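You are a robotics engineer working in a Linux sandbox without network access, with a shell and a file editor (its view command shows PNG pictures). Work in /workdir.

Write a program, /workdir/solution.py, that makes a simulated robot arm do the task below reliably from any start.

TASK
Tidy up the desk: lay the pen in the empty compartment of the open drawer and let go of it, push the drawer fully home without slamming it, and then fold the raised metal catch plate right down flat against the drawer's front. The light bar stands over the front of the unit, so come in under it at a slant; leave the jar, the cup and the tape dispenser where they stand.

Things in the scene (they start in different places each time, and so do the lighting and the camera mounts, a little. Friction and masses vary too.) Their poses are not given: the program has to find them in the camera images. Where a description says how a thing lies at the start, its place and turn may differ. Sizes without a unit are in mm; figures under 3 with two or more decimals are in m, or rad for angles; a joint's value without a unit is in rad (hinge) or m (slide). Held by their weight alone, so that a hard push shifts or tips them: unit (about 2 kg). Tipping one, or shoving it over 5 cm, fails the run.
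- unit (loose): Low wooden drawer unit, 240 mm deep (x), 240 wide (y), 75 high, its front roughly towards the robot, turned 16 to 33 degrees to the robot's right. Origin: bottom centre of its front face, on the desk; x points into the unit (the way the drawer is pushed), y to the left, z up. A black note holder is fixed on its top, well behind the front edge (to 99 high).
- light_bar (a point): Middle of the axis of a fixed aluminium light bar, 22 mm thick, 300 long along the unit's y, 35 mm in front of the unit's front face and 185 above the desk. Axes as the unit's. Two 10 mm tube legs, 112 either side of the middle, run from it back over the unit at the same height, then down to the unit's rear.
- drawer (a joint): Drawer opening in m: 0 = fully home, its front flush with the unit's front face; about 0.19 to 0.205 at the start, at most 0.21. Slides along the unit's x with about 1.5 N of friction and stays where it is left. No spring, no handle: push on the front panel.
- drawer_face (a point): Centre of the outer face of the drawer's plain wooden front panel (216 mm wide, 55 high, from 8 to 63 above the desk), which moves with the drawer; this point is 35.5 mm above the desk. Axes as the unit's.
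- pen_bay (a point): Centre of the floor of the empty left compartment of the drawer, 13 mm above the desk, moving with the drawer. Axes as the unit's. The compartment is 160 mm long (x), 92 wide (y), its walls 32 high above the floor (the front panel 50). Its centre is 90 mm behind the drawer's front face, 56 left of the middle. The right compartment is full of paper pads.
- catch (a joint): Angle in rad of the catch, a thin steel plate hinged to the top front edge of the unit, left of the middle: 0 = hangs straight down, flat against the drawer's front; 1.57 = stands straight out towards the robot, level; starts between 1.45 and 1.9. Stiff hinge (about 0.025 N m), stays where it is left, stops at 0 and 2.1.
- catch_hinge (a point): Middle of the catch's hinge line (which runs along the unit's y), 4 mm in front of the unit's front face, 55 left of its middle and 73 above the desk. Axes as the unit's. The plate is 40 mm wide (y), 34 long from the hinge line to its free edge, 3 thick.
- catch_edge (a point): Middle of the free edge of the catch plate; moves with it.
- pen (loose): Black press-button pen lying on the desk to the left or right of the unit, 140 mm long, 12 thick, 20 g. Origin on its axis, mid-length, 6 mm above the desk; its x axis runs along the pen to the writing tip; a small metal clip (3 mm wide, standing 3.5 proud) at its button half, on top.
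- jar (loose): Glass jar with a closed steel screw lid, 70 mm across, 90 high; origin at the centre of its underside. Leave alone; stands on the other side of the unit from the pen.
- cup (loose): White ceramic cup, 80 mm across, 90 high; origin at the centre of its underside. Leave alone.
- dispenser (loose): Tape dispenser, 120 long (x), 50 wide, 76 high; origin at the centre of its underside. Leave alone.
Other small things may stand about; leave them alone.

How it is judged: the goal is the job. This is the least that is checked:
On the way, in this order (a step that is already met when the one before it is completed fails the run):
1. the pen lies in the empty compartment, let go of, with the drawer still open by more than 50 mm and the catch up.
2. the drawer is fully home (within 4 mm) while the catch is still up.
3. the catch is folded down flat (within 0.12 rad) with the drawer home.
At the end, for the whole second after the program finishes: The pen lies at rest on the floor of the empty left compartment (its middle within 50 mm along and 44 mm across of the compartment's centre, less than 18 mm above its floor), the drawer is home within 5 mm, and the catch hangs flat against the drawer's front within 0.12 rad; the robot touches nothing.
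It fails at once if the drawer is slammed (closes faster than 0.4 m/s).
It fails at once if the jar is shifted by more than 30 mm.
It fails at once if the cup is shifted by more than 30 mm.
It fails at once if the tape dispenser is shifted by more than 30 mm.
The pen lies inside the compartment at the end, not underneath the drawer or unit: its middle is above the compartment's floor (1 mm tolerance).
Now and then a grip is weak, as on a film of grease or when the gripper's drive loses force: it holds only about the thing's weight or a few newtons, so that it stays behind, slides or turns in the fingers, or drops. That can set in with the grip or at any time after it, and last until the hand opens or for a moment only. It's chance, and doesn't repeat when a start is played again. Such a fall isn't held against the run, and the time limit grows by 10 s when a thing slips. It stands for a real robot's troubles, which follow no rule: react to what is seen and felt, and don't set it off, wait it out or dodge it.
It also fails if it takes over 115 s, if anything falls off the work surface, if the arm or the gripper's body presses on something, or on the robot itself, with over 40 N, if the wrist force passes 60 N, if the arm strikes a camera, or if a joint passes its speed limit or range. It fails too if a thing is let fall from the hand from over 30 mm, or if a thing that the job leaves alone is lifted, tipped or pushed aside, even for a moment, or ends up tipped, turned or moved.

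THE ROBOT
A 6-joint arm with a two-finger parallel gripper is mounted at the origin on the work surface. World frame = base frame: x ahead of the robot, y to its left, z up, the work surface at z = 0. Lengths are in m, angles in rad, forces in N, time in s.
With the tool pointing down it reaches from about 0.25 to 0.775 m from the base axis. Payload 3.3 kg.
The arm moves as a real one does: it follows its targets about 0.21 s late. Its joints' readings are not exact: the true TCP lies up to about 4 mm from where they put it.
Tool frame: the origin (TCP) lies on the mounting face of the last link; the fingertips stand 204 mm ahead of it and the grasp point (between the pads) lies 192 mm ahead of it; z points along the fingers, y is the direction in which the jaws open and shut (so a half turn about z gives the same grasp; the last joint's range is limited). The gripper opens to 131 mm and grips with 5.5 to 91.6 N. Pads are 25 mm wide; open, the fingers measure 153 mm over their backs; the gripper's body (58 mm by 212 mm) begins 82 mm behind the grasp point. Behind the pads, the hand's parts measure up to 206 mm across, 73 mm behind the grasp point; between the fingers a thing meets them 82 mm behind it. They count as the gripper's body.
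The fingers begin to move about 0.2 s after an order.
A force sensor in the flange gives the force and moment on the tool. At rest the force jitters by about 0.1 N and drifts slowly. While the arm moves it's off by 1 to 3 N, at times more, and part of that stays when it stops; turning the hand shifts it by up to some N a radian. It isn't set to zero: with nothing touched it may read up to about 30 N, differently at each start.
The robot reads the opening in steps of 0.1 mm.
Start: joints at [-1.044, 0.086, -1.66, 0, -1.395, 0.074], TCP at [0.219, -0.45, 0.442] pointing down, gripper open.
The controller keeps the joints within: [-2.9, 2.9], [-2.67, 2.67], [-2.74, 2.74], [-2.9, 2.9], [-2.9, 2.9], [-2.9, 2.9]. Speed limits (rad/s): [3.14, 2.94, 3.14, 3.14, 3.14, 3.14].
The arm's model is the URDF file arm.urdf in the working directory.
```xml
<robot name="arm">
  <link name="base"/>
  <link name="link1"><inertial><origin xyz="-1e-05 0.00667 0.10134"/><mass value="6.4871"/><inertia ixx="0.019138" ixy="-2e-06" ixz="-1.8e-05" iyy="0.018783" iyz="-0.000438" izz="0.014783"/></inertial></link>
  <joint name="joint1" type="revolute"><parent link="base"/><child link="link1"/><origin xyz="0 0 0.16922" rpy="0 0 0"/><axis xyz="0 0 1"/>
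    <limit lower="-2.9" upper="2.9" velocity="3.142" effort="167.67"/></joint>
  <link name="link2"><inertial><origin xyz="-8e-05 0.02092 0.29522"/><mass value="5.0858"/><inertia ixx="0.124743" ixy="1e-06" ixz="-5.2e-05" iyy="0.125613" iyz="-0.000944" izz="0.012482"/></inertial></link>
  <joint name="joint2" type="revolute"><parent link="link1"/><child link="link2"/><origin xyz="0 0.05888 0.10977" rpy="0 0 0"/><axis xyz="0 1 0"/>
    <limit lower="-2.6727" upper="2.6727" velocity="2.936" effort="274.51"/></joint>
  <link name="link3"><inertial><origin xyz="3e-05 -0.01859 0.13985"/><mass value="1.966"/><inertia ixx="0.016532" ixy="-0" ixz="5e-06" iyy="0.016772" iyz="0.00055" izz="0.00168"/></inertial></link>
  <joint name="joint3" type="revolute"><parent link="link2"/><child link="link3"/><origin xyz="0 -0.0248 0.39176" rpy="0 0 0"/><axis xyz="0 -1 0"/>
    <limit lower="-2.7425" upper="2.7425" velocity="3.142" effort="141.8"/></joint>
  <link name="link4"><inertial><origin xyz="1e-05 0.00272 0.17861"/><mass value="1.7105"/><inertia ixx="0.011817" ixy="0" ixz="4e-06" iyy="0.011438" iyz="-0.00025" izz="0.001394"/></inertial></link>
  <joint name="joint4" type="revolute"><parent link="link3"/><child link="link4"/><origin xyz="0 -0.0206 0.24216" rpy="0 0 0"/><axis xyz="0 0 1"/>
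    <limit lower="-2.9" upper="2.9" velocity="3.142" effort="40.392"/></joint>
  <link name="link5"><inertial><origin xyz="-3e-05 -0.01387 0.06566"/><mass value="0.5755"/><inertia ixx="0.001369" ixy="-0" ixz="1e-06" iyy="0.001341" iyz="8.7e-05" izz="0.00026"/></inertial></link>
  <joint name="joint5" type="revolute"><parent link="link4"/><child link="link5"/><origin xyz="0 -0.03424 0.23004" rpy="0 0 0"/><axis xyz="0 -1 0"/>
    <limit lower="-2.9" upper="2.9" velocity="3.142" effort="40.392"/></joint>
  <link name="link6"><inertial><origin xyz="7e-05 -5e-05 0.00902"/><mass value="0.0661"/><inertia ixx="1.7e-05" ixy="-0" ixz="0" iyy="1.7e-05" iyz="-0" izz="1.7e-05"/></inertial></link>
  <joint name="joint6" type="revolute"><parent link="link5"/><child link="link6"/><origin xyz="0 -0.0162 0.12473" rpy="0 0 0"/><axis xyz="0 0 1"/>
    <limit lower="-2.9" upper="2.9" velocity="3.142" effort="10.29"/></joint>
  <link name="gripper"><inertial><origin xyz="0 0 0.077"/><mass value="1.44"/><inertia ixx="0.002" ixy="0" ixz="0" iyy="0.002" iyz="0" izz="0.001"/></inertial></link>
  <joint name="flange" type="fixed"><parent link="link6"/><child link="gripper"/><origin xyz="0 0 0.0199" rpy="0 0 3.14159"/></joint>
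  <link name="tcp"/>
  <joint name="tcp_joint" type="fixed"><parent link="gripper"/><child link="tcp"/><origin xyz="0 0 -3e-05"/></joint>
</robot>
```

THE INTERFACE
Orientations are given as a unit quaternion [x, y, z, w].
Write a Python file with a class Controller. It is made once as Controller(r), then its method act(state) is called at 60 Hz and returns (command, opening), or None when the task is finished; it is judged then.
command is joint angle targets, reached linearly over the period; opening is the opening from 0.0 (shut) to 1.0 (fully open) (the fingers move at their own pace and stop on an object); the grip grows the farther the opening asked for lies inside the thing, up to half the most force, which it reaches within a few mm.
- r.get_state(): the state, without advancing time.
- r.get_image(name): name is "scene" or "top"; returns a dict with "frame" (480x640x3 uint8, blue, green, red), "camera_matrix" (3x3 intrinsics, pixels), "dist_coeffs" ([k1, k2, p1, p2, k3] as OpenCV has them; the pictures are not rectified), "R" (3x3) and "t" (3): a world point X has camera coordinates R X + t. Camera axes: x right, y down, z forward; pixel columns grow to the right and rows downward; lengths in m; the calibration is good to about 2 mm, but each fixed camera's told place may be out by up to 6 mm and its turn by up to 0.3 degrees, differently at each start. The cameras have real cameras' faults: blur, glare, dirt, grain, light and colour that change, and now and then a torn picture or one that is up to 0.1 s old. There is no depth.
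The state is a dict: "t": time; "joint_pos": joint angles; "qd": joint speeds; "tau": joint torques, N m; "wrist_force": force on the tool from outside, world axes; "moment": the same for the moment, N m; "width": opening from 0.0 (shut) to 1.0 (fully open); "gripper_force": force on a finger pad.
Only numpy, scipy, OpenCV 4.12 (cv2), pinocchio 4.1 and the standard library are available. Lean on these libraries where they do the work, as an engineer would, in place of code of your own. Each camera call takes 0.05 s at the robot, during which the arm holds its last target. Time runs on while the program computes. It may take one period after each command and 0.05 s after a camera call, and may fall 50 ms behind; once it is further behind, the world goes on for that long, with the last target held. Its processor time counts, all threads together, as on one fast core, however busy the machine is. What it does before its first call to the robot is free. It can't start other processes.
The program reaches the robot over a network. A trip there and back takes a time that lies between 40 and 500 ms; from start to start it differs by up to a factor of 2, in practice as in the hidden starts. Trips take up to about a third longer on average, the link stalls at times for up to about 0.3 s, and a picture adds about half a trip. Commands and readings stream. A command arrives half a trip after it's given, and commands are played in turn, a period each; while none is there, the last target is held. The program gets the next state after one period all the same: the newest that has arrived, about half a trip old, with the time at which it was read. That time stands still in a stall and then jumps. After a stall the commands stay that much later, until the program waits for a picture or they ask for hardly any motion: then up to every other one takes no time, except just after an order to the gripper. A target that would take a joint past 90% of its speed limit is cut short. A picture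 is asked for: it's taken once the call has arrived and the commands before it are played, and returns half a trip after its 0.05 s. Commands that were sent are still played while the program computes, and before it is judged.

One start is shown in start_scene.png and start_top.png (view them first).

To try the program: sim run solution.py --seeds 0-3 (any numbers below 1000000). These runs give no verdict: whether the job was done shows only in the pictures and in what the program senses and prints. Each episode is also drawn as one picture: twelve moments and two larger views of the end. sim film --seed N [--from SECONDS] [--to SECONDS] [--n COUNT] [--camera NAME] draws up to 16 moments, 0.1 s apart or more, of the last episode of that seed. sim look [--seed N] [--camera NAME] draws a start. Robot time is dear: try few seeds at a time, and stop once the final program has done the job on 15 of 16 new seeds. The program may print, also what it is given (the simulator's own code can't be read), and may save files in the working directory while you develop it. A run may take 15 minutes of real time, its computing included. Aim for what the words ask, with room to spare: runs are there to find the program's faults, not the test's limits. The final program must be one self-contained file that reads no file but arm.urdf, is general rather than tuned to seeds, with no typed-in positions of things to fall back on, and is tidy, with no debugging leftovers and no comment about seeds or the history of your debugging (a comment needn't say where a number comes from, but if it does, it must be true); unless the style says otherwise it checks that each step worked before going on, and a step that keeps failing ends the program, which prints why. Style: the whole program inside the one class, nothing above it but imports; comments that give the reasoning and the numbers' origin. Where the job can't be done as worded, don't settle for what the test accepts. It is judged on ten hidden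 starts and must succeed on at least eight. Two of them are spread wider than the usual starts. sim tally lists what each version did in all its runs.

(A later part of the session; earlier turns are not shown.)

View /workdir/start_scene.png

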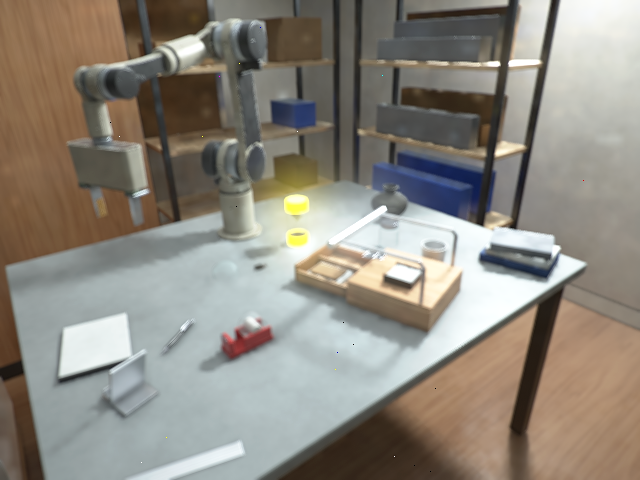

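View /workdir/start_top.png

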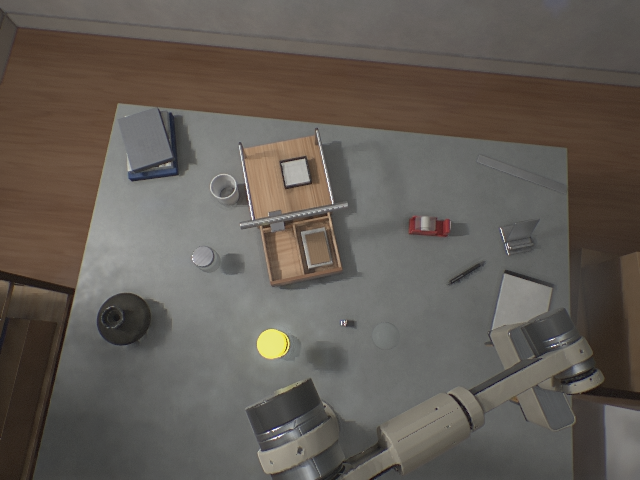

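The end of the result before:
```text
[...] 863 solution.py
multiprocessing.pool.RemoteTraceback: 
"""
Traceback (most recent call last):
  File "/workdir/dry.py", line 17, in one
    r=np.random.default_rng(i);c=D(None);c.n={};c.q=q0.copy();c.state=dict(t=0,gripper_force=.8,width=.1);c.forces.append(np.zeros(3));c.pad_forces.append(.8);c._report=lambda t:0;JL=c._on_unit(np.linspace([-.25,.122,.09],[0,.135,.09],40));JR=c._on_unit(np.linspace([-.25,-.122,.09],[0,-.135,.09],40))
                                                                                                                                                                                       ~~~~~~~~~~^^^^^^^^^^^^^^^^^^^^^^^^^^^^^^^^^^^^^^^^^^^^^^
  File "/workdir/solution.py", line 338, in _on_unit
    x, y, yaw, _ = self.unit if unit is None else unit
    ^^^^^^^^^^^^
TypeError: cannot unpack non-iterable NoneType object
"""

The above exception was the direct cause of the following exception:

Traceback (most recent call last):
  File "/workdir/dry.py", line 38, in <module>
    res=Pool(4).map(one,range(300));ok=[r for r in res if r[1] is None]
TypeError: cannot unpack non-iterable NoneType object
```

```bash
cd /workdir && cat dry.py && ls
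```

```bash
cd /workdir && sed -n 1,440p solution.py
```

```bash
cd /workdir && sed -n 440,870p solution.py
```

```text
import sys,numpy as np
from off import *
from multiprocessing import Pool
q0=np.array([-1.044,0.086,-1.66,0,-1.395,0.074])
an=np.linspace(0,6.28,40);ring=np.c_[np.cos(an),np.sin(an),0*an]
HG=np.vstack([[.228,.125,z]+.043*ring for z in np.arange(.05,.18,.025)])
class D(C):
    def _settle(s,*a):yield
    def _wait_for_fingers(s):yield
    def _lost(s):return False
    def _look(s,*a):return None
    def _pitch_in_hand(s,*a):return 0
    def _find_pen_again(s,p):return s._on_unit(s._bay()+[[-.07,0,.006],[.07,0,.006]])
    def _creep(s,d,dist,f=None):
        yield;p,R=s._fk(s.q);k=.006 if dist<.02 else .01;s.q=s._joints(p+k*d,R,s.q);yield;return k,k
def one(i):
    r=np.random.default_rng(i);c=D(None);c.n={};c.q=q0.copy();c.state=dict(t=0,gripper_force=.8,width=.1);c.forces.append(np.zeros(3));c.pad_forces.append(.8);c._report=lambda t:0;JL=c._on_unit(np.linspace([-.25,.122,.09],[0,.135,.09],40));JR=c._on_unit(np.linspace([-.25,-.122,.09],[0,-.135,.09],40))
    c.unit=np.array([r.uniform(.55,.70),r.uniform(-.16,.16),np.radians(r.uniform(12,37)),r.uniform(.185,.21)]);u0=c.unit.copy()
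    while 1:
        m=np.array([r.uniform(.31,.64),r.choice([-1,1])*r.uniform(.13,.47),.006]);h=r.uniform(0,6.28);pen=m+np.outer([-.07,.07],[np.cos(h),np.sin(h),0])
        L=c._in_unit(np.linspace(*pen,20))
        if np.all(np.hypot(np.maximum(abs(L[:,1])-.115,0),np.maximum(-c.unit[3]-L[:,0],0))>.028) and abs(L[10,1])>.12:break
    c.bystanders=HG[40:80];c.clutter=HG;side=np.sign(m[1])
    def job():
        home=c._fk(c.q);c.ph='cal';c.opening=.044;yield from c._move([(np.array([.44,side*.22,.22]),c._attitude(-side*.5,.95))],.5)
        c.ph='pen';yield from c._stow_pen(pen,home);c.ph='dr';f=yield from c._close_drawer();c.ph='ca';yield from c._fold_catch(f)
    Q=[];cl={}
    try:
        bar,rims=c._unit_obstacles()
        for k,_ in enumerate(job()):
            Q.append(c.q)
            if k%4==0:
                p,R=c._fk(c.q)
                for n,o in(('bar',bar),('hg',(HG,0)))+((('jarL',(JL,0)),('jarR',(JR,0))) if c.ph in('dr','ca') else ()):cl[c.ph+n]=min(cl.get(c.ph+n,1),c._clearance(p,R,c.opening,[o]))
    except c.Failed as e:return i,str(e),u0,m,c._in_unit(m),np.degrees(h-u0[2])%180
    Q=np.array(Q);return i,None,u0,m,cl,Q.min(0),Q.max(0),len(Q)/60,0
if __name__=='__main__':
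    res=Pool(4).map(one,range(300));ok=[r for r in res if r[1] is None]
    for r in res:
        if r[1]:print(r[0],r[1],r[2]*[1e3,1e3,57.3,1e3],r[3]*1e3,r[4]*1e3,r[5])
    np.set_printoptions(precision=2);print(np.min([r[5] for r in ok],0),np.max([r[6] for r in ok],0),max(r[7] for r in ok))
    for k in ok[0][4]:
        w=sorted(ok,key=lambda r:r[4][k])[:4];print(k,'median %.0f'%(np.median([r[4][k] for r in ok])*1e3),[(r[0],round(r[4][k]*1e3),(r[2]*[1e3,1e3,57.3,1e3]).round().tolist(),(r[3][:2]*1e3).round().tolist()) for r in w])
all.log
an1.py
an2.py
arm.urdf
bv.py
cap.log
cap.py
ce.py
cv.py
cv2_.py
data
dev.py
drop.txt
dry.py
exp1.py
fp.py
fs.py
go.sh
god.sh
hv.py
kin.py
lv.py
mont.py
o1
o2
o3
off.py
pics
pv.py
pv2.py
pv3.py
run.log
run0.log
run40.log
run41.log
run42.log
run43.log
run44.log
run45.log
run46.log
run6.log
solution.py
start_scene.png
start_top.png
tr.py
tv.py
tv2.py
tv3.py
tv4.py
v1.py
v2.py
vis.py
wrap.txt
```

```text
import itertools
from collections import deque

import cv2
import numpy as np
import pinocchio as pin
from scipy.ndimage import gaussian_filter1d, map_coordinates
from scipy.optimize import least_squares
from scipy.spatial.transform import Rotation


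class Controller:
    """Lays the pen in the drawer, pushes the drawer home and folds the catch down.

    The job is a generator that yields once per control period. Places come from the
    top camera, which is first corrected against the robot's own hand; heights and
    end stops come from touch. Lengths are in m and angles in rad. The sizes of things
    are those of the task description unless a comment says otherwise.

    A hand pose is (middle of the fingertips, rotation matrix of the tool). A pen is
    the array of its two ends.
    """

    DT = 1 / 60
    UP = np.array([0.0, 0.0, 1.0])

    TIP = 0.204            # flange to fingertips
    STROKE = 0.131
    PAD = 0.0125           # half a pad's width
    FINGER = 0.011         # a finger's thickness: (153 - 131) / 2 mm
    PEN_RADIUS = 0.006
    PEN_HALF = 0.070
    BAY = np.array([0.090, 0.056, 0.013])   # floor's centre; x counts from the drawer's face
    BAR = np.array([-0.035, 0.0, 0.185])
    BAR_RADIUS = 0.011

    TRAVEL_Z = 0.22        # fingertips and pen pass over the light bar, whose top is at 0.196
    ENTRY_TILT = 0.23      # puts the pen's ends 32 mm apart in height: see _entry_poses
    AREA = np.array([[0.15, -0.65], [0.93, 0.65]])   # corners of the part of the desk searched

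    class Failed(Exception):
        """A step kept failing; the message says why."""

    class Picture:
        """An undistorted image, the camera that took it and the arm's joints at the time."""

        def __init__(self, shots, joints, shift):
            self.joints, self.shift = joints, shift
            self.intrinsics = np.array(shots[0]["camera_matrix"], float)
            self.camera = pin.SE3(np.array(shots[0]["R"], float), np.array(shots[0]["t"], float))
            self.eye = self.camera.inverse().translation
            # Scaling the desk to (1, 1, 1) takes out exposure and the light's colour;
            # the median of the shots takes out grain and a torn picture.
            frames = [cv2.undistort(shot["frame"], self.intrinsics, np.array(shot["dist_coeffs"], float))
                      + np.float32(1) for shot in shots]
            desk = Controller._grid(0.0, 0.01)
            self.image = np.median([f / np.median(self.sample(f, desk), axis=(0, 1)) for f in frames], axis=0)

            # Warmth of colour: high on wood and on the beige hand, lit or shaded; 0 on the desk.
            blue, red = self.image[..., 0], self.image[..., 2]
            self.warmth = (red - blue) / (red + blue + 0.05)

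            # Two layers that show the pen: narrow dark marks, and glints up to 2 pixels wide.
            grey = np.clip(self.image[..., 1:].mean(2) * 100, 1, 255)
            matt = cv2.morphologyEx(grey, cv2.MORPH_OPEN, np.ones((3, 3), np.uint8))
            around = cv2.medianBlur(matt.astype(np.uint8), 17)
            self.marks = np.dstack([np.clip(1 - matt / around, 0, 1), np.clip((grey - matt) / around, 0, 0.4)])

        def project(self, points):
            seen = (points @ self.camera.rotation.T + self.camera.translation) @ self.intrinsics.T
            return seen[..., :2] / seen[..., 2:] + self.shift

        def pixels(self, points):
            return self.project(np.asarray(points)).round().astype(np.int32)

        def sample(self, image, points):
            """The values of an image of this camera at a 2-D array of world points."""
            return cv2.remap(image, self.project(points).astype(np.float32), None,
                             cv2.INTER_LINEAR, borderMode=cv2.BORDER_REPLICATE)

        def at_height(self, points, z):
            """Slides points along the camera's rays to the height z."""
            rays = points - self.eye
            return self.eye + rays * ((z - self.eye[2]) / rays[..., 2])[..., None]

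        def edges(self, points, outward):
            """Edge points and their outward directions, as pixels and unit normals."""
            pixels = self.project(points)
            normals = self.project(points + 0.001 * outward) - pixels
            return pixels, normals / (np.linalg.norm(normals, axis=1, keepdims=True) + 1e-9)

    def __init__(self, r):
        self.robot = r
        self.model = pin.buildModelFromUrdf("arm.urdf")
        self.data = self.model.createData()
        self.flange = self.model.getFrameId("tcp")
        self.state = None
        self.q = None                  # joint targets
        self.opening = self.STROKE     # jaw target
        self.forces = deque(maxlen=15)
        self.pad_forces = deque(maxlen=3)
        self.shift = np.zeros(2)       # correction of the top camera, in pixels
        self.unit = None               # x, y, yaw of the unit, and the drawer's opening
        self.last_gap = 0.006          # from a pose "6 mm short" down to the surface, as felt
        self.scenery = None            # the top picture's marks that are not the pen
        self.backdrop = None           # the scene picture's dark marks at the start
        self.bystanders = None         # points on top of the cup, jar and dispenser
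        self.clutter = None            # points on things of unknown height
        self.job = self._job()

    def act(self, state):
        if self.q is None:
            self.q = np.array(state["joint_pos"])
        # While the link stalls the same reading comes again; it must count only once.
        if self.state is None or state["t"] > self.state["t"]:
            self.forces.append(np.array(state["wrist_force"]))
            self.pad_forces.append(state["gripper_force"])
        self.state = state
        try:
            next(self.job)
        except StopIteration:
            return None
        except self.Failed as why:
            self._report(f"stopped: {why}")
            return None
        return self.q, self.opening / self.STROKE

    def _report(self, text):
        print(f"{self.state['t']:5.1f} s  {text}")

    # ------------------------------------------------------------------ the job

    def _job(self):
        home = self._fk(self.q)
        self.backdrop = cv2.dilate(self._look("scene", 1).marks[..., 0], np.ones((3, 3), np.uint8))
        for _ in range(3):
            picture = self._look("top", 3)
            pen = self._survey(picture)
            if pen is not None:
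                break
        else:
            raise self.Failed("cannot find the unit and the pen")
        yield from self._calibrate(np.sign(pen[:, 1].mean()))
        picture.shift = self.shift
        pen = self._survey(picture)
        if pen is None:
            raise self.Failed("the corrected camera no longer finds the unit and the pen")
        yield from self._stow_pen(pen, home)
        stop_force = yield from self._close_drawer()
        yield from self._fold_catch(stop_force)

    def _calibrate(self, side):
        """Shows the hand to the top camera and shifts its pictures to agree with the arm.

        The camera's told pose may be 13 mm out at the desk (6 mm, and 0.3 degrees over
        1.4 m), more than the 10 mm that the pen has to spare in its compartment. The
        hand is shown on the pen's side first, pointing across the arm so as not to be hidden.
        """
        self.opening = 0.044
        for x, sign in ((0.44, side), (0.40, side), (0.44, -side)):
            pose = np.array([x, sign * 0.22, self.TRAVEL_Z]), self._attitude(-sign * 0.5, 0.95)
            yield from self._move([pose], 0.5)
            yield from self._settle()
            picture = self._look("top", 2)
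            pixels, normals = self._hand_outline(picture, *pose)
            shift, agreeing = self._fit_edges(picture, lambda s: (pixels + s, normals), np.zeros(2), (7, 3))
            if agreeing > 0.5:
                self.shift = shift
                return
        raise self.Failed("cannot find the hand in the top camera")

    def _stow_pen(self, pen, home):
        """Picks the pen up from wherever it lies until it is seen in its compartment."""
        for _ in range(4):
            grasp = self._plan_grasp(pen)
            if not ((yield from self._pick(pen, grasp)) and (yield from self._lay(pen, grasp))):
                self._report("the pen slipped or was missed; looking for it")
            yield from self._rise()
            # The arm stands aside, first a little and then altogether.
            y = self._fk(self.q)[0][1]
            aside = np.array([0.42, y - np.copysign(0.27 + abs(y) / 2, y), self.TRAVEL_Z])
            for pose in ((aside, self._attitude(np.arctan2(aside[1], aside[0]), 0)), home):
                yield from self._move([pose], 0.5)
                yield from self._settle(0.01)
                pen = self._find_pen_again(self._look("top", 2))
                if pen is not None:
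                    break
            else:
                raise self.Failed("cannot find the pen again")
            # On the floor between the walls, give or take the camera's error.
            ends = self._in_unit(pen) - self._bay()
            if np.all(abs(ends) < [0.090, 0.054, 0.010]):
                self._report("pen seen in its compartment, {:+.0f} mm along and {:+.0f} mm across"
                             .format(*1000 * ends.mean(0)))
                return
        raise self.Failed("the pen would not go into its compartment")

    def _pick(self, pen, grasp):
        """Feels for the surface under the pen, grips and lifts; False if nothing is held."""
        self.opening = grasp["opening"]
        above, clear, near = self._approach_poses(pen, grasp)
        yield from self._move([above], 0.5)
        yield from self._settle(0.03)
        yield from self._move([clear, near], 0.2)
        # The pads reach only 6 mm past the axis of a pen on the desk, and the arm's
        # height may be 4 mm out, so the fingertips go down until they touch.
        on_desk = pen[:, 2].max() < 0.01
        touch, _ = yield from self._creep(-self.UP, 0.012 if on_desk else self.last_gap + 0.002, 0.5)
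        if on_desk and touch is not None and touch > 0.002:
            self.last_gap = touch
        self.opening = 0.0
        yield from self._wait_for_fingers()
        return not self._lost() and (yield from self._move(self._lift_poses(pen, grasp), 0.2, self._lost))

    def _lay(self, pen, grasp):
        """Carries the pen to its compartment and lets go; False if it slipped on the way."""
        hover, *entry = self._entry_poses(grasp)
        if not (yield from self._move([hover], 0.3, self._lost)):
            return False
        yield from self._settle(0.01)
        pitch = self._pitch_in_hand(self._look("scene", 1), grasp)
        if pitch and not self._lost():
            yield from self._put_back(pen, grasp, pitch)
            return False
        if not ((yield from self._move(entry[:2], 0.15, self._lost))
                and (yield from self._move(entry[2:], 0.07, self._lost))):
            return False
        # Pressing on the open drawer would rock the unit, so the hand stops just short of
        # the height it felt at the desk, or sooner if an end of the pen meets the floor.
        yield from self._creep(-self.UP, self.last_gap - 0.0005, np.inf, 3.0)
        self.opening = 0.030
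        yield from self._wait_for_fingers()
        return True

    def _put_back(self, pen, grasp, pitch):
        """Returns a pen that has turned, in a grip so light that the desk turns it level.

        Once the low end is down the hand draws away from it, as a pen that hangs
        straight would otherwise be driven up into the hand.
        """
        if not (yield from self._move(self._lift_poses(pen, grasp)[:0:-1], 0.25, self._lost)):
            return
        yield from self._settle(0.01)
        self.opening = 2 * self.PEN_RADIUS - 0.0004      # about 7 N, at a measured 20 N per mm
        tip, turn = self._approach_poses(pen, grasp)[-1]
        hang = (self.PEN_HALF + abs(grasp["offset"])) * np.sin(abs(pitch))
        draw = np.clip(hang * np.tan(pitch / 2), -0.04, 0.04) * np.cross(self.UP, turn[:, 1])
        steps = (hang - 0.012) * self.UP, draw + (0.85 * hang - 0.012) * self.UP, draw
        path = [(tip + [*step[:2], max(step[2], 0)], turn) for step in steps]
        yield from self._move(path, 0.04, self._wrist_above(25.0, -self.UP))
        self.opening = grasp["opening"]

    def _rise(self):
        """Frees the fingers and lifts them clear: straight up, then along their length."""
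        self.opening = max(self.opening, 0.026)
        yield from self._wait_for_fingers()
        tip, turn = self._fk(self.q)
        clear = np.array([tip[0], tip[1], max(tip[2], 0.06)]), turn
        yield from self._move([clear, self._drawn_back(clear, self.TRAVEL_Z)], 0.25)

    def _close_drawer(self):
        """Pushes with shut fingers, below the catch and to its right.

        The hand starts upright, to keep out of the clutter near the robot, and leans
        back as it goes, to pass 30 mm under the light bar. Returns the force on a pad
        that tells an end stop from the drawer's friction.
        """
        def pose(x, y):
            return self._push_pose([x, y, 0.036], np.interp(x, [-0.16, -0.01], [0.05, 0.63]))

        def room(y):
            things = [(self.bystanders, 0.0), (self.clutter, 0.0)]
            return min(0.03, *(self._clearance(*pose(x, y), 0.0, things) for x in stations[::3])) + 0.1 * y

        stations = np.linspace(-self.unit[3] - 0.022, -0.010, 19)
        y = max((0.0, -0.025, -0.05, -0.075), key=room)
        path = [pose(x, y) for x in stations]
        self.opening = 0.0
        yield from self._move([self._drawn_back(path[0], self.TRAVEL_Z)], 0.5)
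        yield from self._settle(0.03)
        yield from self._move(path[:1], 0.25)
        yield from self._settle(0.01)

        # Measured on a pad: the drawer slides at 0.7 to 0.9 N, the whole unit at 1.8 N
        # and more. The threshold is set midway, from the friction felt on the way.
        pushes = []

        def jammed():
            if min(self.pad_forces) > 0.2:
                pushes.append(min(self.pad_forces))
            return len(pushes) > 40 and min(pushes[-20:]) > np.median(pushes) + 0.5

        if not (yield from self._move(path, 0.07, jammed)):
            raise self.Failed("the drawer jams on its way in")
        if not pushes:
            raise self.Failed("the fingers did not feel the drawer")
        stop_force = np.median(pushes) + 0.5
        touch, farthest = yield from self._creep(self._inward(), 0.022, stop_force)
        if touch is None:
            raise self.Failed("felt no end stop where the drawer should be home")
        self._report(f"drawer home: end stop felt {1000 * (stations[-1] + touch):+.1f} mm from where it was seen")
        # The unit gives way at the end stop, so its front is where the fingers got to.
        self.unit[:2] += (stations[-1] + farthest) * self._inward()[:2]
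        self.unit[3] = 0.0
        yield from self._move([pose(-0.055, y)], 0.12)
        return stop_force

    def _fold_catch(self, stop_force):
        """Wipes the slanted fingertips down over the plate, then presses it flat.

        The fingers' foremost edge comes down 10 mm in front of the hinge, from a height
        at which their lower edge clears the plate at its highest, and presses 21 mm below
        the hinge. The slant keeps the hand's body about 20 mm from the light bar, and the
        lean to the right lifts the body's left end above a jar beside the drawer.
        """
        def pose(x, z):
            return self._push_pose([x, 0.052, z], np.interp(z, [0.052, 0.114], [0.83, 0.92]), 0.2)

        for _ in range(3):
            yield from self._move([pose(-0.055, 0.114), pose(-0.014, 0.114)], 0.12)
            yield from self._settle(0.005)
            stroke, touch = [pose(-0.014, 0.066), pose(-0.011, 0.052)], None
            if (yield from self._move(stroke, 0.04, self._wrist_above(10.0, -self.UP))):
                touch, _ = yield from self._creep(self._inward(), 0.013, stop_force)
            yield from self._move([pose(-0.045, 0.065)], 0.12)
            # A flat plate stands 5.5 mm proud of the drawer. At 0.12 rad it would be met
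            # 2.5 mm sooner; had the fingers missed it, they would go on to the drawer.
            if touch is not None and 0.002 < 0.011 - touch < 0.008:
                yield from self._settle(0.02)
                self._report(f"catch flat: felt {1000 * (0.011 - touch):.1f} mm proud of the drawer")
                return
        raise self.Failed("the catch does not feel flat against the drawer")

    # ------------------------------------------------------------------ geometry

    def _on_unit(self, points, unit=None):
        """Unit frame to world."""
        x, y, yaw, _ = self.unit if unit is None else unit
        return np.asarray(points) @ pin.rpy.rpyToMatrix(0.0, 0.0, yaw).T + [x, y, 0]

    def _in_unit(self, points):
        """World to unit frame."""
        x, y, yaw, _ = self.unit
        return (np.asarray(points) - [x, y, 0]) @ pin.rpy.rpyToMatrix(0.0, 0.0, yaw)

    def _inward(self):
        """The way the drawer closes."""
        return np.array([np.cos(self.unit[2]), np.sin(self.unit[2]), 0.0])

    def _bay(self):
        """Centre of the compartment's floor, in the unit's frame."""
        return self.BAY - [self.unit[3], 0, 0]

    @classmethod
    def _grid(cls, z, step):
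        """The searched area at height z as a map of points: columns along x, rows along y."""
        x, y = np.meshgrid(*(np.arange(low, high, step) for low, high in cls.AREA.T))
        return np.dstack([x, y, np.full_like(x, z)])

    @staticmethod
    def _attitude(heading, slant, lean=0.0):
        """Fingers down, then swung forward by slant and left by lean; jaws open sideways."""
        return Rotation.from_euler("ZYX", [heading, -slant, lean]).as_matrix() * [1, -1, -1]

    @staticmethod
    def _drawn_back(pose, z):
        """The pose moved along the fingers until their tips are at height z."""
        tip, turn = pose
        return tip + (z - tip[2]) / turn[2, 2] * turn[:, 2], turn

    def _push_pose(self, point, slant, least_lean=0.0):
        """The pose that has the shut fingers' foremost edge at a point of the unit's frame.

        A slanted hand can come into line with the forearm, where the wrist is
        singular, so it leans sideways enough to stay out of the arm's plane.
        """
        yaw, point, inward = self.unit[2], self._on_unit(point), self._inward()
        fingers = self._attitude(yaw, slant)[:, 2]
        wrist = point - (self.TIP + 0.145) * fingers     # 0.145: joint 5 to flange in arm.urdf
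        off_plane = np.cross(wrist, fingers)[2] / np.hypot(*wrist[:2])
        turn = self._attitude(yaw, slant, np.clip(0.4 * np.sin(slant) - off_plane, least_lean, 0.35))
        return point - self.PAD * turn[:, 0] - self.FINGER * abs(turn[:, 1] @ inward) * inward, turn

    def _holding_pose(self, middle, heading, pitch, grasp):
        """The hand's pose for a pen whose far end points along heading, raised by pitch."""
        along, _, down = self._attitude(heading, pitch).T
        # The pads' lowest corner is level with the pen's underside.
        depth = self.PEN_RADIUS - self.PAD * np.sin(grasp["slant"])
        tip = middle + grasp["offset"] * along + depth * down
        return tip, self._attitude(heading, pitch + grasp["slant"])

    def _approach_poses(self, pen, grasp):
        """Way to the pen: at travel height, over the drawer's walls, and 6 mm short of it."""
        axis = (pen[1] - pen[0]) * grasp["sense"]
        heading, pitch = np.arctan2(axis[1], axis[0]), np.arctan2(axis[2], np.hypot(*axis[:2]))
        tip, turn = self._holding_pose(pen.mean(0), heading, pitch, grasp)
        clear = tip + 0.05 * self.UP, turn
        return self._drawn_back(clear, self.TRAVEL_Z), clear, (tip + 0.006 * self.UP, turn)

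    def _lift_poses(self, pen, grasp):
        """Way up with the pen, which first steps out if it is under or near the light bar."""
        _, clear, (start, turn) = self._approach_poses(pen, grasp)
        low = self._drawn_back(clear, max(0.13, clear[0][2]))[0]
        x, y, _ = self._in_unit(np.linspace(*pen, 15) + low - start).T
        # How far each point must go forwards or sideways to clear the bar by 20 mm.
        forwards, sideways = x + 0.066, 0.170 - abs(y)
        under, step = (forwards > 0) & (sideways > 0), np.zeros(3)
        if under.any():
            step = min([-forwards[under].max(), 0, 0], [0, np.copysign(sideways[under].max(), y.mean()), 0],
                       key=np.linalg.norm)
        out = self._on_unit(self._in_unit(low) + step)
        return [clear, (low, turn), (out, turn), (np.array([*out[:2], self.TRAVEL_Z]), turn)]

    def _entry_poses(self, grasp):
        """Way into the compartment, from travel height to 6 mm above its floor.

        The catch overhangs the compartment and leaves a gap hardly longer than the
        pen. So the pen comes down far end first, 14 mm in front of the catch, slides
        under it, and is levelled. It ends 2 mm behind the middle: too far back would
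        only nudge the drawer, too far forward would leave it on the front panel.
        """
        x, y, floor = self._bay()
        front, last, tilt = min(x - 0.008, -0.120), x + 0.002, -self.ENTRY_TILT
        steps = ((front - 0.015, self.TRAVEL_Z, 0), (front - 0.012, 0.160, tilt), (front, 0.115, tilt),
                 (front, 0.066, tilt), (last, 0.056, tilt), (last, floor + self.PEN_RADIUS + 0.006, 0))
        return [self._holding_pose(self._on_unit([x, y, z]), self.unit[2], pitch, grasp)
                for x, z, pitch in steps]

    def _plan_grasp(self, pen):
        """Chooses the grasp that leaves the hand most room, at the pen and at the drawer.

        The hand always leans along the pen, by ENTRY_TILT at least, so that it does not
        tip towards the light bar when the pen goes in far end first. The offset is the
        fingertips' place along the pen.
        """
        bar, rims = self._unit_obstacles()
        known = [bar, rims, (self.bystanders, 0.0)]
        options = []
        for sense, slant, offset in itertools.product((1, -1), (self.ENTRY_TILT, 0.45), (0.002, -0.012, -0.026)):
            grasp = {"sense": sense, "slant": slant, "offset": offset}
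```

```text
            grasp = {"sense": sense, "slant": slant, "offset": offset}
            above, clear, near = self._approach_poses(pen, grasp)
            joints = [self._ik(*pose) for pose in (near, above)]
            # The last joint keeps 0.2 rad of its range for the moves to and fro.
            if any(q is None or abs(q[5]) > 2.7 for q in joints):
                continue
            down, turn = near[0] - 0.006 * self.UP, near[1]
            tips = np.vstack([np.linspace(above[0], clear[0], 4), np.linspace(clear[0], down, 4)[1:]])
            at_drawer = self._clearance(*self._entry_poses(grasp)[-2], 2 * self.PEN_RADIUS, [bar])
            elsewhere = min(0.02, *(self._clearance(tip, turn, 0.044, [(self.clutter, 0.0)]) for tip in tips))
            for opening in (0.044, 0.034, 0.026):
                room = min(at_drawer, opening / 2 - self.PEN_RADIUS,
                           *(self._clearance(tip, turn, opening, known) for tip in tips))
                # An off-centre pen turns in a weak grip, so an offset must earn its room.
                score = room + 0.3 * elsewhere - 0.4 * abs(offset) - 0.015 * slant - 0.0003 * abs(joints[0][5])
                if room > 0.001:
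                    options.append((score, dict(grasp, opening=opening)))
        if not options:
            raise self.Failed("there is no room to grip the pen where it lies")
        return max(options, key=lambda option: option[0])[1]

    def _unit_obstacles(self):
        """The light bar, and the unit's rims, catch and legs, each as (points, radius)."""
        def line(a, b):
            return np.linspace(a, b, int(np.linalg.norm(np.subtract(a, b)) / 0.006) + 2)

        face = -self.unit[3]
        rims = [line([face + 0.005, -0.103, 0.058], [face + 0.005, 0.103, 0.058]),
                line([face + 0.173, -0.103, 0.040], [face + 0.173, 0.103, 0.040]),
                line([-0.034, 0.040, 0.078], [-0.034, 0.070, 0.078])]
        rims += [line([face + 0.005, y, 0.040], [0, y, 0.040]) for y in (-0.104, 0.007, 0.104)]
        rims += [line([0.005, y, 0.070], [0.235, y, 0.070]) for y in (-0.115, 0.115)]
        rims += [line([-0.035, y, 0.185], [0.235, y, 0.185]) for y in (-0.112, 0.112)]
        bar = line(self.BAR - [0, 0.142, 0], self.BAR + [0, 0.142, 0])
        return (self._on_unit(bar), self.BAR_RADIUS), (self._on_unit(np.vstack(rims)), 0.005)

    def _clearance(self, tip, turn, opening, obstacles):
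        """Least distance to the obstacles from boxes round the fingers, slides, body and wrist."""
        side = (opening + self.FINGER) / 2
        centres = np.array([[0, side, -0.047], [0, -side, -0.047], [0, 0, -0.090],
                            [0, 0, -0.149], [0, 0, -0.260]])
        halves = np.array([[self.PAD, self.FINGER / 2, 0.047], [self.PAD, self.FINGER / 2, 0.047],
                           [0.020, opening / 2 + 0.038, 0.005], [0.029, 0.106, 0.055],
                           [0.035, 0.035, 0.060]])
        least = np.inf
        for points, radius in obstacles:
            beyond = abs(((points - tip) @ turn)[:, None] - centres) - halves
            distance = np.linalg.norm(np.maximum(beyond, 0), axis=2) + np.minimum(beyond.max(2), 0)
            least = min(least, distance.min(initial=np.inf) - radius)
        return least

    def _ground(self, points):
        """Height of what lies under points: the desk, the unit or a part of the drawer.

        The compartment is taken 5 mm too wide, as a pen seen along a wall lies beside it
        and not on it. The height of the paper pads was measured with the fingertips.
        """
        x, y, _ = self._in_unit(points).T
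        behind = x + self.unit[3]
        drawer = (behind > 0) & (x < 0) & (abs(y) < 0.108)
        inside = drawer & (abs(behind - self.BAY[0]) < 0.082)
        return np.select([inside & (abs(y - self.BAY[1]) < 0.051), inside & (abs(y) < 0.102),
                          drawer & (behind < 0.01), drawer, (x >= 0) & (x < 0.24) & (abs(y) < 0.12)],
                         [self.BAY[2], 0.041, 0.063, 0.045, 0.075], 0.0)

    # ------------------------------------------------------------------ motion and touch

    def _fk(self, q):
        pin.framesForwardKinematics(self.model, self.data, np.asarray(q))
        pose = self.data.oMf[self.flange]
        return pose.translation + self.TIP * pose.rotation[:, 2], pose.rotation.copy()

    def _ik(self, tip, turn, q=None):
        """Joints for a pose, near q or else elbow up with the wrist unflipped; None if none."""
        goal = pin.SE3(turn, tip - self.TIP * turn[:, 2])
        if q is None:
            azimuth = np.arctan2(goal.translation[1], goal.translation[0])
            twist = azimuth - np.arctan2(turn[1, 0], turn[0, 0])
            q = np.array([azimuth, 0.2, -1.9, 0, -1.0, (twist + np.pi) % (2 * np.pi) - np.pi])
        for _ in range(60):
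            jacobian = pin.computeFrameJacobian(self.model, self.data, q, self.flange)
            pin.framesForwardKinematics(self.model, self.data, q)
            error = pin.log6(self.data.oMf[self.flange].actInv(goal)).vector
            if np.linalg.norm(error) < 1e-5:
                return q if np.all(abs(q) < self.model.upperPositionLimit - 0.03) else None
            step = np.linalg.solve(jacobian.T @ jacobian + 1e-6 * np.eye(6), jacobian.T @ error)
            q = q + step * min(1, 0.25 / abs(step).max())
        return None

    def _joints(self, tip, turn, q=None):
        q = self._ik(tip, turn, q)
        if q is None:
            raise self.Failed(f"the arm cannot reach {np.round(tip, 3)}")
        return q

    def _move(self, poses, speed, abort=None):
        """Takes the fingertips through poses on straight lines; False if abort() stopped it.

        The hand turns as it would if the joints moved evenly, which keeps the wrist
        inside its range. No joint goes faster than 1.6 rad/s, about half its limit.
        """
        path, times = [self.q], [0.0]
        for tip, turn in poses:
            first, last = path[-1], self._joints(tip, turn)
            origin = self._fk(first)[0]
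            length = np.linalg.norm(tip - origin)
            count = int(max(length / 0.01, abs(last - first).max() / 0.08)) + 1
            for share in np.arange(1, count + 1) / count:
                even = first + share * (last - first)
                path.append(self._joints(origin + share * (tip - origin), self._fk(even)[1], even))
                times.append(times[-1] + max(length / count / speed, abs(path[-1] - path[-2]).max() / 1.6))
        # Smoothing over 0.4 s bounds the acceleration and rounds the corners.
        window = np.hanning(25) / np.hanning(25).sum()
        clock = np.arange(-0.4, times[-1] + 0.4 + self.DT, self.DT)
        smooth = [np.convolve(np.interp(clock, times, joint), window, "valid") for joint in np.transpose(path)]
        for q in np.transpose(smooth):
            self.q = q
            yield
            if abort is not None and abort():
                return False
        return True

    def _settle(self, tolerance=0.0015):
        """Waits, 2 s at most, until the readings have caught up with the target."""
        for _ in range(120):
            if abs(self.state["joint_pos"] - self.q).max() < tolerance:
                return
            yield

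    def _creep(self, direction, distance, pad_force, wrist_force=10.0):
        """Moves until a pad or the wrist feels the given force, then eases off.

        Returns the way gone at the touch (None if there was none) and at the farthest.
        The pad's reading is quiet and shows about half of a push on the fingertips; the
        wrist's wanders by up to 4 N and cannot tell a light touch. The arm gives about 1 mm
        per 13 N (measured) and the readings come late, so the target never leads the
        reported position by more than 1.6 mm, which bounds the force on any link.
        """
        def gone():
            return (self._fk(self.state["joint_pos"])[0] - origin) @ direction

        yield from self._settle()
        origin, turn = self._fk(self.q)
        hard, asked = self._wrist_above(wrist_force, direction), 0.0
        for _ in range(900):
            if min(self.pad_forces) > pad_force or hard():
                touch = farthest = gone()
                self.q = self._joints(origin + (touch - 0.001) * direction, turn, self.q)
                # The commands already on their way push on for a moment.
                for _ in range(30):
                    yield
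                    farthest = max(farthest, gone())
                return touch, farthest
            if gone() > distance - 0.0002:
                break
            asked = min(asked + 0.005 * self.DT, gone() + 0.0016, distance)
            self.q = self._joints(origin + asked * direction, turn, self.q)
            yield
        return None, gone()

    def _wrist_above(self, limit, direction):
        """A test for whether the wrist's force against direction has grown by limit since now."""
        rest = np.mean(self.forces, axis=0)
        return lambda: (rest - np.mean(list(self.forces)[-3:], axis=0)) @ direction > limit

    def _wait_for_fingers(self):
        """Waits, 2 s at most, until the fingers are at their target or grip firmly."""
        for _ in range(120):
            gap = self.state["width"] * self.STROKE - self.opening
            if abs(gap) < 0.002 or (self.opening == 0 and min(self.pad_forces) > 30):
                return
            yield

    def _lost(self):
        """The jaws have shut to well under the pen's 12 mm."""
        return self.state["width"] * self.STROKE < 0.008

    # ------------------------------------------------------------------ vision

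    def _look(self, camera, count):
        shots = [self.robot.get_image(camera) for _ in range(count)]
        return self.Picture(shots, self.q, self.shift if camera == "top" else np.zeros(2))

    def _survey(self, picture):
        """Finds the unit, the things around it and the pen; returns the pen, or None."""
        self.unit = self._find_unit(picture)
        if self.unit is None:
            return None
        hidden = self._arm_mask(picture)
        for box in (((-self.unit[3], 0), (-0.108, 0.108), (0.008, 0.063)),
                    ((0, 0.24), (-0.12, 0.12), (0, 0.19)),
                    ((-0.046, -0.024), (-0.15, 0.15), (0.174, 0.196))):
            corners = picture.pixels(self._on_unit(list(itertools.product(*box))))
            cv2.fillConvexPoly(hidden, cv2.convexHull(corners), 1)
        # A pen on the grey desk has no colour, unlike the tape dispenser.
        coloured = (cv2.blur(picture.warmth, (5, 5)) > 0.15).astype(np.uint8)
        pen = self._find_pen(picture, picture.marks, hidden | cv2.dilate(coloured, np.ones((5, 5))), 0.5)
        if pen is not None:
            # Where the arm hides the desk, faint marks are taken for scenery too.
            self.scenery = cv2.dilate(picture.marks, np.ones((2, 2)))
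            self.scenery[self._arm_mask(picture) > 0] = 0.2
            cv2.line(self.scenery, *picture.pixels(pen), 0, 11)
            self._find_bystanders(picture, coloured * (1 - cv2.dilate(hidden, np.ones((9, 9)))))
        return pen

    def _arm_mask(self, picture):
        """The pixels that the arm covers, drawn as thick lines from the elbow to the hand."""
        mask = np.zeros(picture.warmth.shape, np.uint8)
        tip, turn = self._fk(picture.joints)
        elbow, wrist = self.data.oMi[3].translation, self.data.oMi[5].translation
        motor = self.data.oMi[5].act(np.array([0, 0.06, 0]))
        body, across = tip - 0.15 * turn[:, 2], 0.08 * turn[:, 1]
        for a, b, width in ((elbow, wrist, 0.15), (wrist, motor, 0.13), (wrist, body, 0.08),
                            (body - across, body + across, 0.10)):
            thickness = int(width * picture.intrinsics[0, 0] / picture.camera.act(b)[2])
            cv2.line(mask, *picture.pixels([a, b]), 1, thickness)
        return mask

    @staticmethod
    def _fit_edges(picture, outline, values, reaches):
        """Adjusts values until outline(values) lies where the warmth falls off most steeply.

        outline gives pixels and their outward normals; each round searches as many
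        pixels either way as its reach. Also returns the share of points that agree.
        """
        for reach in reaches:
            pixels, normals = outline(values)
            steps = np.arange(-reach, reach + 0.01, 0.25)
            across = steps[:, None, None] * normals[:, None, None]
            along = np.arange(-2, 3)[:, None] * (normals[:, ::-1] * [1, -1])[:, None, None]
            u, v = np.moveaxis(pixels[:, None, None] + across + along, -1, 0)
            profiles = map_coordinates(picture.warmth, [v, u], order=1, mode="nearest").mean(2)
            fall = -gaussian_filter1d(profiles, 3, axis=1, order=1, mode="nearest")
            found = pixels + steps[fall.argmax(1), None] * normals
            weights = np.clip(fall.max(1) / max(np.percentile(fall.max(1), 60), 1e-6), 0, 1)

            def misses(trial):
                return ((outline(trial)[0] - found) * normals).sum(1)

            values = least_squares(lambda trial: weights * misses(trial), values,
                                   loss="cauchy", f_scale=0.4, x_scale="jac").x
        return values, np.mean((abs(misses(values)) < 0.8) & (weights > 0.3))

    def _hand_outline(self, picture, tip, turn):
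        """The rim of the beige shell of the hand's body, on the face turned to the camera.

        The shell's extent along the tool was measured in pictures, against the fingertips.
        """
        points, outward = [], []
        for side in (1, -1):
            points += [np.linspace([0.029, side * 0.035, z], [0.029, side * 0.090, z], 8) for z in (-0.0045, 0.1015)]
            # An end that the camera can see is beige too, out to its farther, rounded edge.
            x = -0.020 if (picture.eye - tip) @ turn[:, 1] * side > 0.105 else 0.020
            points.append(np.linspace([x, side * 0.105, 0.010], [x, side * 0.105, 0.085], 16))
            outward += [[0, 0, -1]] * 8 + [[0, 0, 1]] * 8 + [[0, side, 0]] * 16
        return picture.edges((np.vstack(points) - [0, 0, self.TIP]) @ turn.T + tip, np.array(outward) @ turn.T)

    def _unit_outline(self, picture, unit):
        """Edges where wood or card meets grey or white, for the unit's pose and opening.

        The drawer's front face is often too dark to show its foot, so the opening is
        read from the brown cover of the paper pads. Its rectangle, and the drawer's
        apparent width, were measured in top pictures.
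        """
        near, far = 0.038 - unit[3], 0.133 - unit[3]
        edges = [((0.24, -0.09), (0.24, 0.09), (1, 0), 0.075),
                 ((near - 0.02, 0.109), (far, 0.109), (0, 1), 0.045),
                 ((near - 0.02, -0.109), (far, -0.109), (0, -1), 0.045),
                 ((near, -0.072), (near, -0.028), (-1, 0), 0.035),
                 ((far, -0.072), (far, -0.028), (1, 0), 0.035),
                 ((near + 0.008, -0.020), (far - 0.008, -0.020), (0, 1), 0.035),
                 ((near + 0.008, -0.080), (far - 0.008, -0.080), (0, -1), 0.035)]
        axes = pin.rpy.rpyToMatrix(0.0, 0.0, unit[2])
        points = self._on_unit(np.vstack([np.linspace([*a, z], [*b, z], 14) for a, b, _, z in edges]), unit)
        outward = np.repeat([[*normal, 0] for _, _, normal, _ in edges], 14, axis=0) @ axes.T
        # Right of the catch, the light bar is a grey band with wood on both sides.
        bar = self._on_unit(self.BAR + np.linspace([0, -0.09, 0], [0, 0.02, 0], 14), unit)
        side = np.cross(axes[:, 1], picture.eye - bar)
        side /= np.linalg.norm(side, axis=1, keepdims=True)
        return picture.edges(np.vstack([points, bar + self.BAR_RADIUS * side, bar - self.BAR_RADIUS * side]),
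                             np.vstack([outward, -side, side]))

    def _find_unit(self, picture):
        """Matches the footprint of the unit and its open drawer to the wood; None if no match."""
        step, half = 0.005, 56
        wood = np.pad(np.clip(picture.sample(picture.warmth, self._grid(0.05, step)) / 0.15, 0, 1), half)
        u, v = np.meshgrid(*[np.arange(-half, half + 1) * step] * 2)
        matches = []
        for yaw in np.radians(np.arange(-5, 56, 2.5)):
            x, y = u * np.cos(yaw) + v * np.sin(yaw), v * np.cos(yaw) - u * np.sin(yaw)
            outside = np.maximum(np.maximum(x - 0.245, -0.205 - x), abs(y) - np.where(x > 0, 0.122, 0.108))
            border = np.where(abs(outside) < 0.03, -np.sign(outside), 0).astype(np.float32)
            _, score, _, cell = cv2.minMaxLoc(cv2.matchTemplate(wood, border, cv2.TM_CCORR))
            matches.append((score, *(self.AREA[0] + np.array(cell) * step), yaw))
        return self._fit_unit(picture, np.array([*max(matches)[1:], 0.2]))

    def _fit_unit(self, picture, guess):
        """The unit's pose and opening, fitted to its edges; None if too few of them agree."""
        unit, agreeing = self._fit_edges(picture, lambda u: self._unit_outline(picture, u), guess, (6, 4, 2.5))
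        return unit if agreeing > 0.5 and 0.15 < unit[3] < 0.22 else None

    def _find_bystanders(self, picture, coloured):
        """Finds cup and jar by their round rims, 90 mm up, and the dispenser by its colour.

        A round thing that has colour is neither cup nor jar. Its height is unknown, so it
        is kept clear of up to 180 mm.
        """
        step = 0.002
        plan = picture.sample(picture.image.mean(2), self._grid(0.09, step))
        plan = cv2.GaussianBlur(np.clip(plan * 110, 0, 255).astype(np.uint8), (0, 0), 1)
        circles = cv2.HoughCircles(plan, cv2.HOUGH_GRADIENT, 1, 30, param1=30, param2=18, minRadius=16, maxRadius=22)
        centres = np.zeros((0, 3)) if circles is None else circles[0] * [step, step, 0] + [*self.AREA[0], 0.09]
        angles = np.linspace(0, 2 * np.pi, 40, endpoint=False)
        rim = 0.041 * np.column_stack([np.cos(angles), np.sin(angles), 0 * angles])
        grid = self._grid(0.076, 0.008)
        bystanders, clutter = [grid[picture.sample(coloured, grid) > 0]], [np.zeros((0, 3))]
        # A circle on the unit is a false one.
        for centre in centres[self._ground(centres) == 0]:
            bystanders.append(centre + rim)
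            if np.percentile(picture.sample(picture.warmth, centre + np.array([0.6 * rim, rim])), 80) > 0.06:
                clutter += [centre + rim + rise * self.UP for rise in (0.03, 0.06, 0.09)]
        self.bystanders, self.clutter = np.vstack(bystanders), np.vstack(clutter)

    def _find_pen(self, picture, marks, hidden, steel_share):
        """The pen, as if it lay on the desk, or None.

        A bar filter proposes places and two patterns settle them, one of the black
        barrel and one of the steel parts. The second keeps a shadow from pulling the
        match sideways and tells which way round the pen lies. steel_share is its weight
        in choosing between the places.
        """
        dark, glints = (np.ascontiguousarray(marks[..., layer]) * (1 - hidden) for layer in (0, 1))
        step = 0.003
        grid = self._grid(self.PEN_RADIUS, step)
        plan = picture.sample(dark, grid)
        u, v = np.meshgrid(*[np.arange(-32, 33) * step] * 2)
        headings, responses = np.radians(np.arange(0, 180, 6)), []
        for heading in headings:
            x, y = abs(u * np.cos(heading) + v * np.sin(heading)), abs(v * np.cos(heading) - u * np.sin(heading))
            core = (x < 0.055) & (y < 0.005)
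            around = ((x < 0.055) & (y > 0.009) & (y < 0.018)) | ((x > 0.072) & (x < 0.095) & (y < 0.012))
            responses.append(cv2.filter2D(plan, -1, np.float32(core / core.sum() - around / around.sum())))
        reach = np.hypot(grid[..., 0], grid[..., 1])
        response = np.max(responses, axis=0) * ((reach > 0.22) & (reach < 0.8))

        # The patterns are in mm from the pen's middle, as measured in top pictures.
        x, y = np.meshgrid(np.arange(-90, 91), np.arange(-18, 19))
        barrel, clip = (x >= -59) & (x <= 50), (x >= -54) & (x <= -13)
        ends = (abs(x) <= 68) & ~barrel
        black = barrel * (abs(y) <= 5) + 0.25 * ends * (abs(y) <= 3)
        steel = (0.15 * barrel + 0.85 * clip + 0.7 * ends) * (abs(y) <= 2)
        black, steel = (cv2.GaussianBlur(np.float32(pattern), (0, 0), 1.5) for pattern in (black, steel))

        x, y = np.meshgrid(np.arange(-110, 111) * 0.001, np.arange(-31, 32) * 0.001)
        matches = [(0.0, None)]
        for _ in range(10):
            _, contrast, _, (column, row) = cv2.minMaxLoc(response)
            if contrast < 0.04:
                break
            cv2.circle(response, (column, row), 14, 0, -1)
            coarse = headings[np.argmax([r[row, column] for r in responses])]
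            fits = []
            for heading in coarse + np.radians(np.add.outer([0, 180], np.arange(-6, 6.1, 1.5))).ravel():
                along, across, _ = pin.rpy.rpyToMatrix(0.0, 0.0, heading).T
                patch = grid[row, column] + x[..., None] * along + y[..., None] * across
                as_black = self._likeness(picture.sample(dark, patch), black)
                # The steel that shines is on the pen's upper side.
                as_steel = self._likeness(picture.sample(glints, patch + 0.004 * self.UP), steel)
                _, fit, _, (i, j) = cv2.minMaxLoc(as_black + as_steel)
                score = (1 - steel_share) * as_black[j, i] + steel_share * as_steel[j, i]
                middle = patch[j + black.shape[0] // 2, i + black.shape[1] // 2]
                fits.append((fit, score, middle + np.outer([-1, 1], self.PEN_HALF * along)))
            _, score, pen = max(fits, key=lambda entry: entry[0])
            matches.append((score * min(1, contrast / 0.15), pen))
        score, pen = max(matches, key=lambda match: match[0])
        return pen if score > 0.52 else None

    @staticmethod
    def _likeness(image, pattern):
        """Normalised correlation, marked down where the pattern is fainter than 0.08."""
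        strength = cv2.matchTemplate(image, pattern, cv2.TM_CCOEFF) / (pattern.var() * pattern.size)
        return cv2.matchTemplate(image, pattern, cv2.TM_CCOEFF_NORMED) * np.clip(strength / 0.08, 0, 1)

    def _find_pen_again(self, picture):
        """The pen after it has left the hand, on the desk or on the drawer; or None."""
        # The pen may have nudged the drawer.
        unit = self._fit_unit(picture, self.unit)
        if unit is not None:
            self.unit = unit
        # By now the pen may lie on its clip, but with the scenery gone the barrel is enough.
        seen = self._find_pen(picture, np.maximum(picture.marks - self.scenery, 0), self._arm_mask(picture), 0.2)
        if seen is None:
            return None
        # One camera gives no height, so the pen is taken to rest on what lies under it:
        # on the pair of supports, one either side of its middle, that holds it highest.
        share = np.linspace(-0.46, 0.46, 44)
        heights = np.full(2, self.BAY[2] + self.PEN_RADIUS)
        for _ in range(3):
            pen = picture.at_height(seen, heights)
            under = self._ground(pen.mean(0) + np.outer(share, pen[1] - pen[0])) + self.PEN_RADIUS
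            rises = (under[22:] - under[:22, None]) / (share[22:] - share[:22, None])
            middles = under[:22, None] - rises * share[:22, None]
            heights = middles.max() + rises.flat[middles.argmax()] * np.array([-0.5, 0.5])
        return picture.at_height(seen, heights)

    def _pitch_in_hand(self, picture, grasp):
        """The pitch of the held pen in the scene camera; 0 unless it is clearly not level.

        Between the pads the pen can only pitch, so each pitch is scored by the darkness
        along its two free halves. The camera is uncorrected, so the line may also shift.
        """
        dark = np.maximum(picture.marks[..., 0] - self.backdrop, 0)
        tip, turn = self._fk(picture.joints)
        spans = np.linspace(-0.055, 0.055, 45) - grasp["offset"]
        shifts = np.array([x * self._inward() + z * self.UP
                           for x in np.linspace(-0.012, 0.012, 7) for z in np.linspace(-0.018, 0.012, 16)])
        pitches, scores = np.radians(np.arange(-90, 90, 3)), []
        for pitch in pitches:
            line = np.outer(spans, self._attitude(self.unit[2], pitch)[:, 0])
            x, _, z = (line @ turn).T
            free = (abs(x) > 0.030) | (z > 0.025)
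            scores.append(picture.sample(dark, tip + shifts[:, None] + line[free]).sum(1).max() / len(spans))
        level = np.max(scores, where=abs(pitches) < 0.12, initial=0)
        return pitches[np.argmax(scores)] if max(scores) > 1.2 * level + 0.02 else 0.0
```

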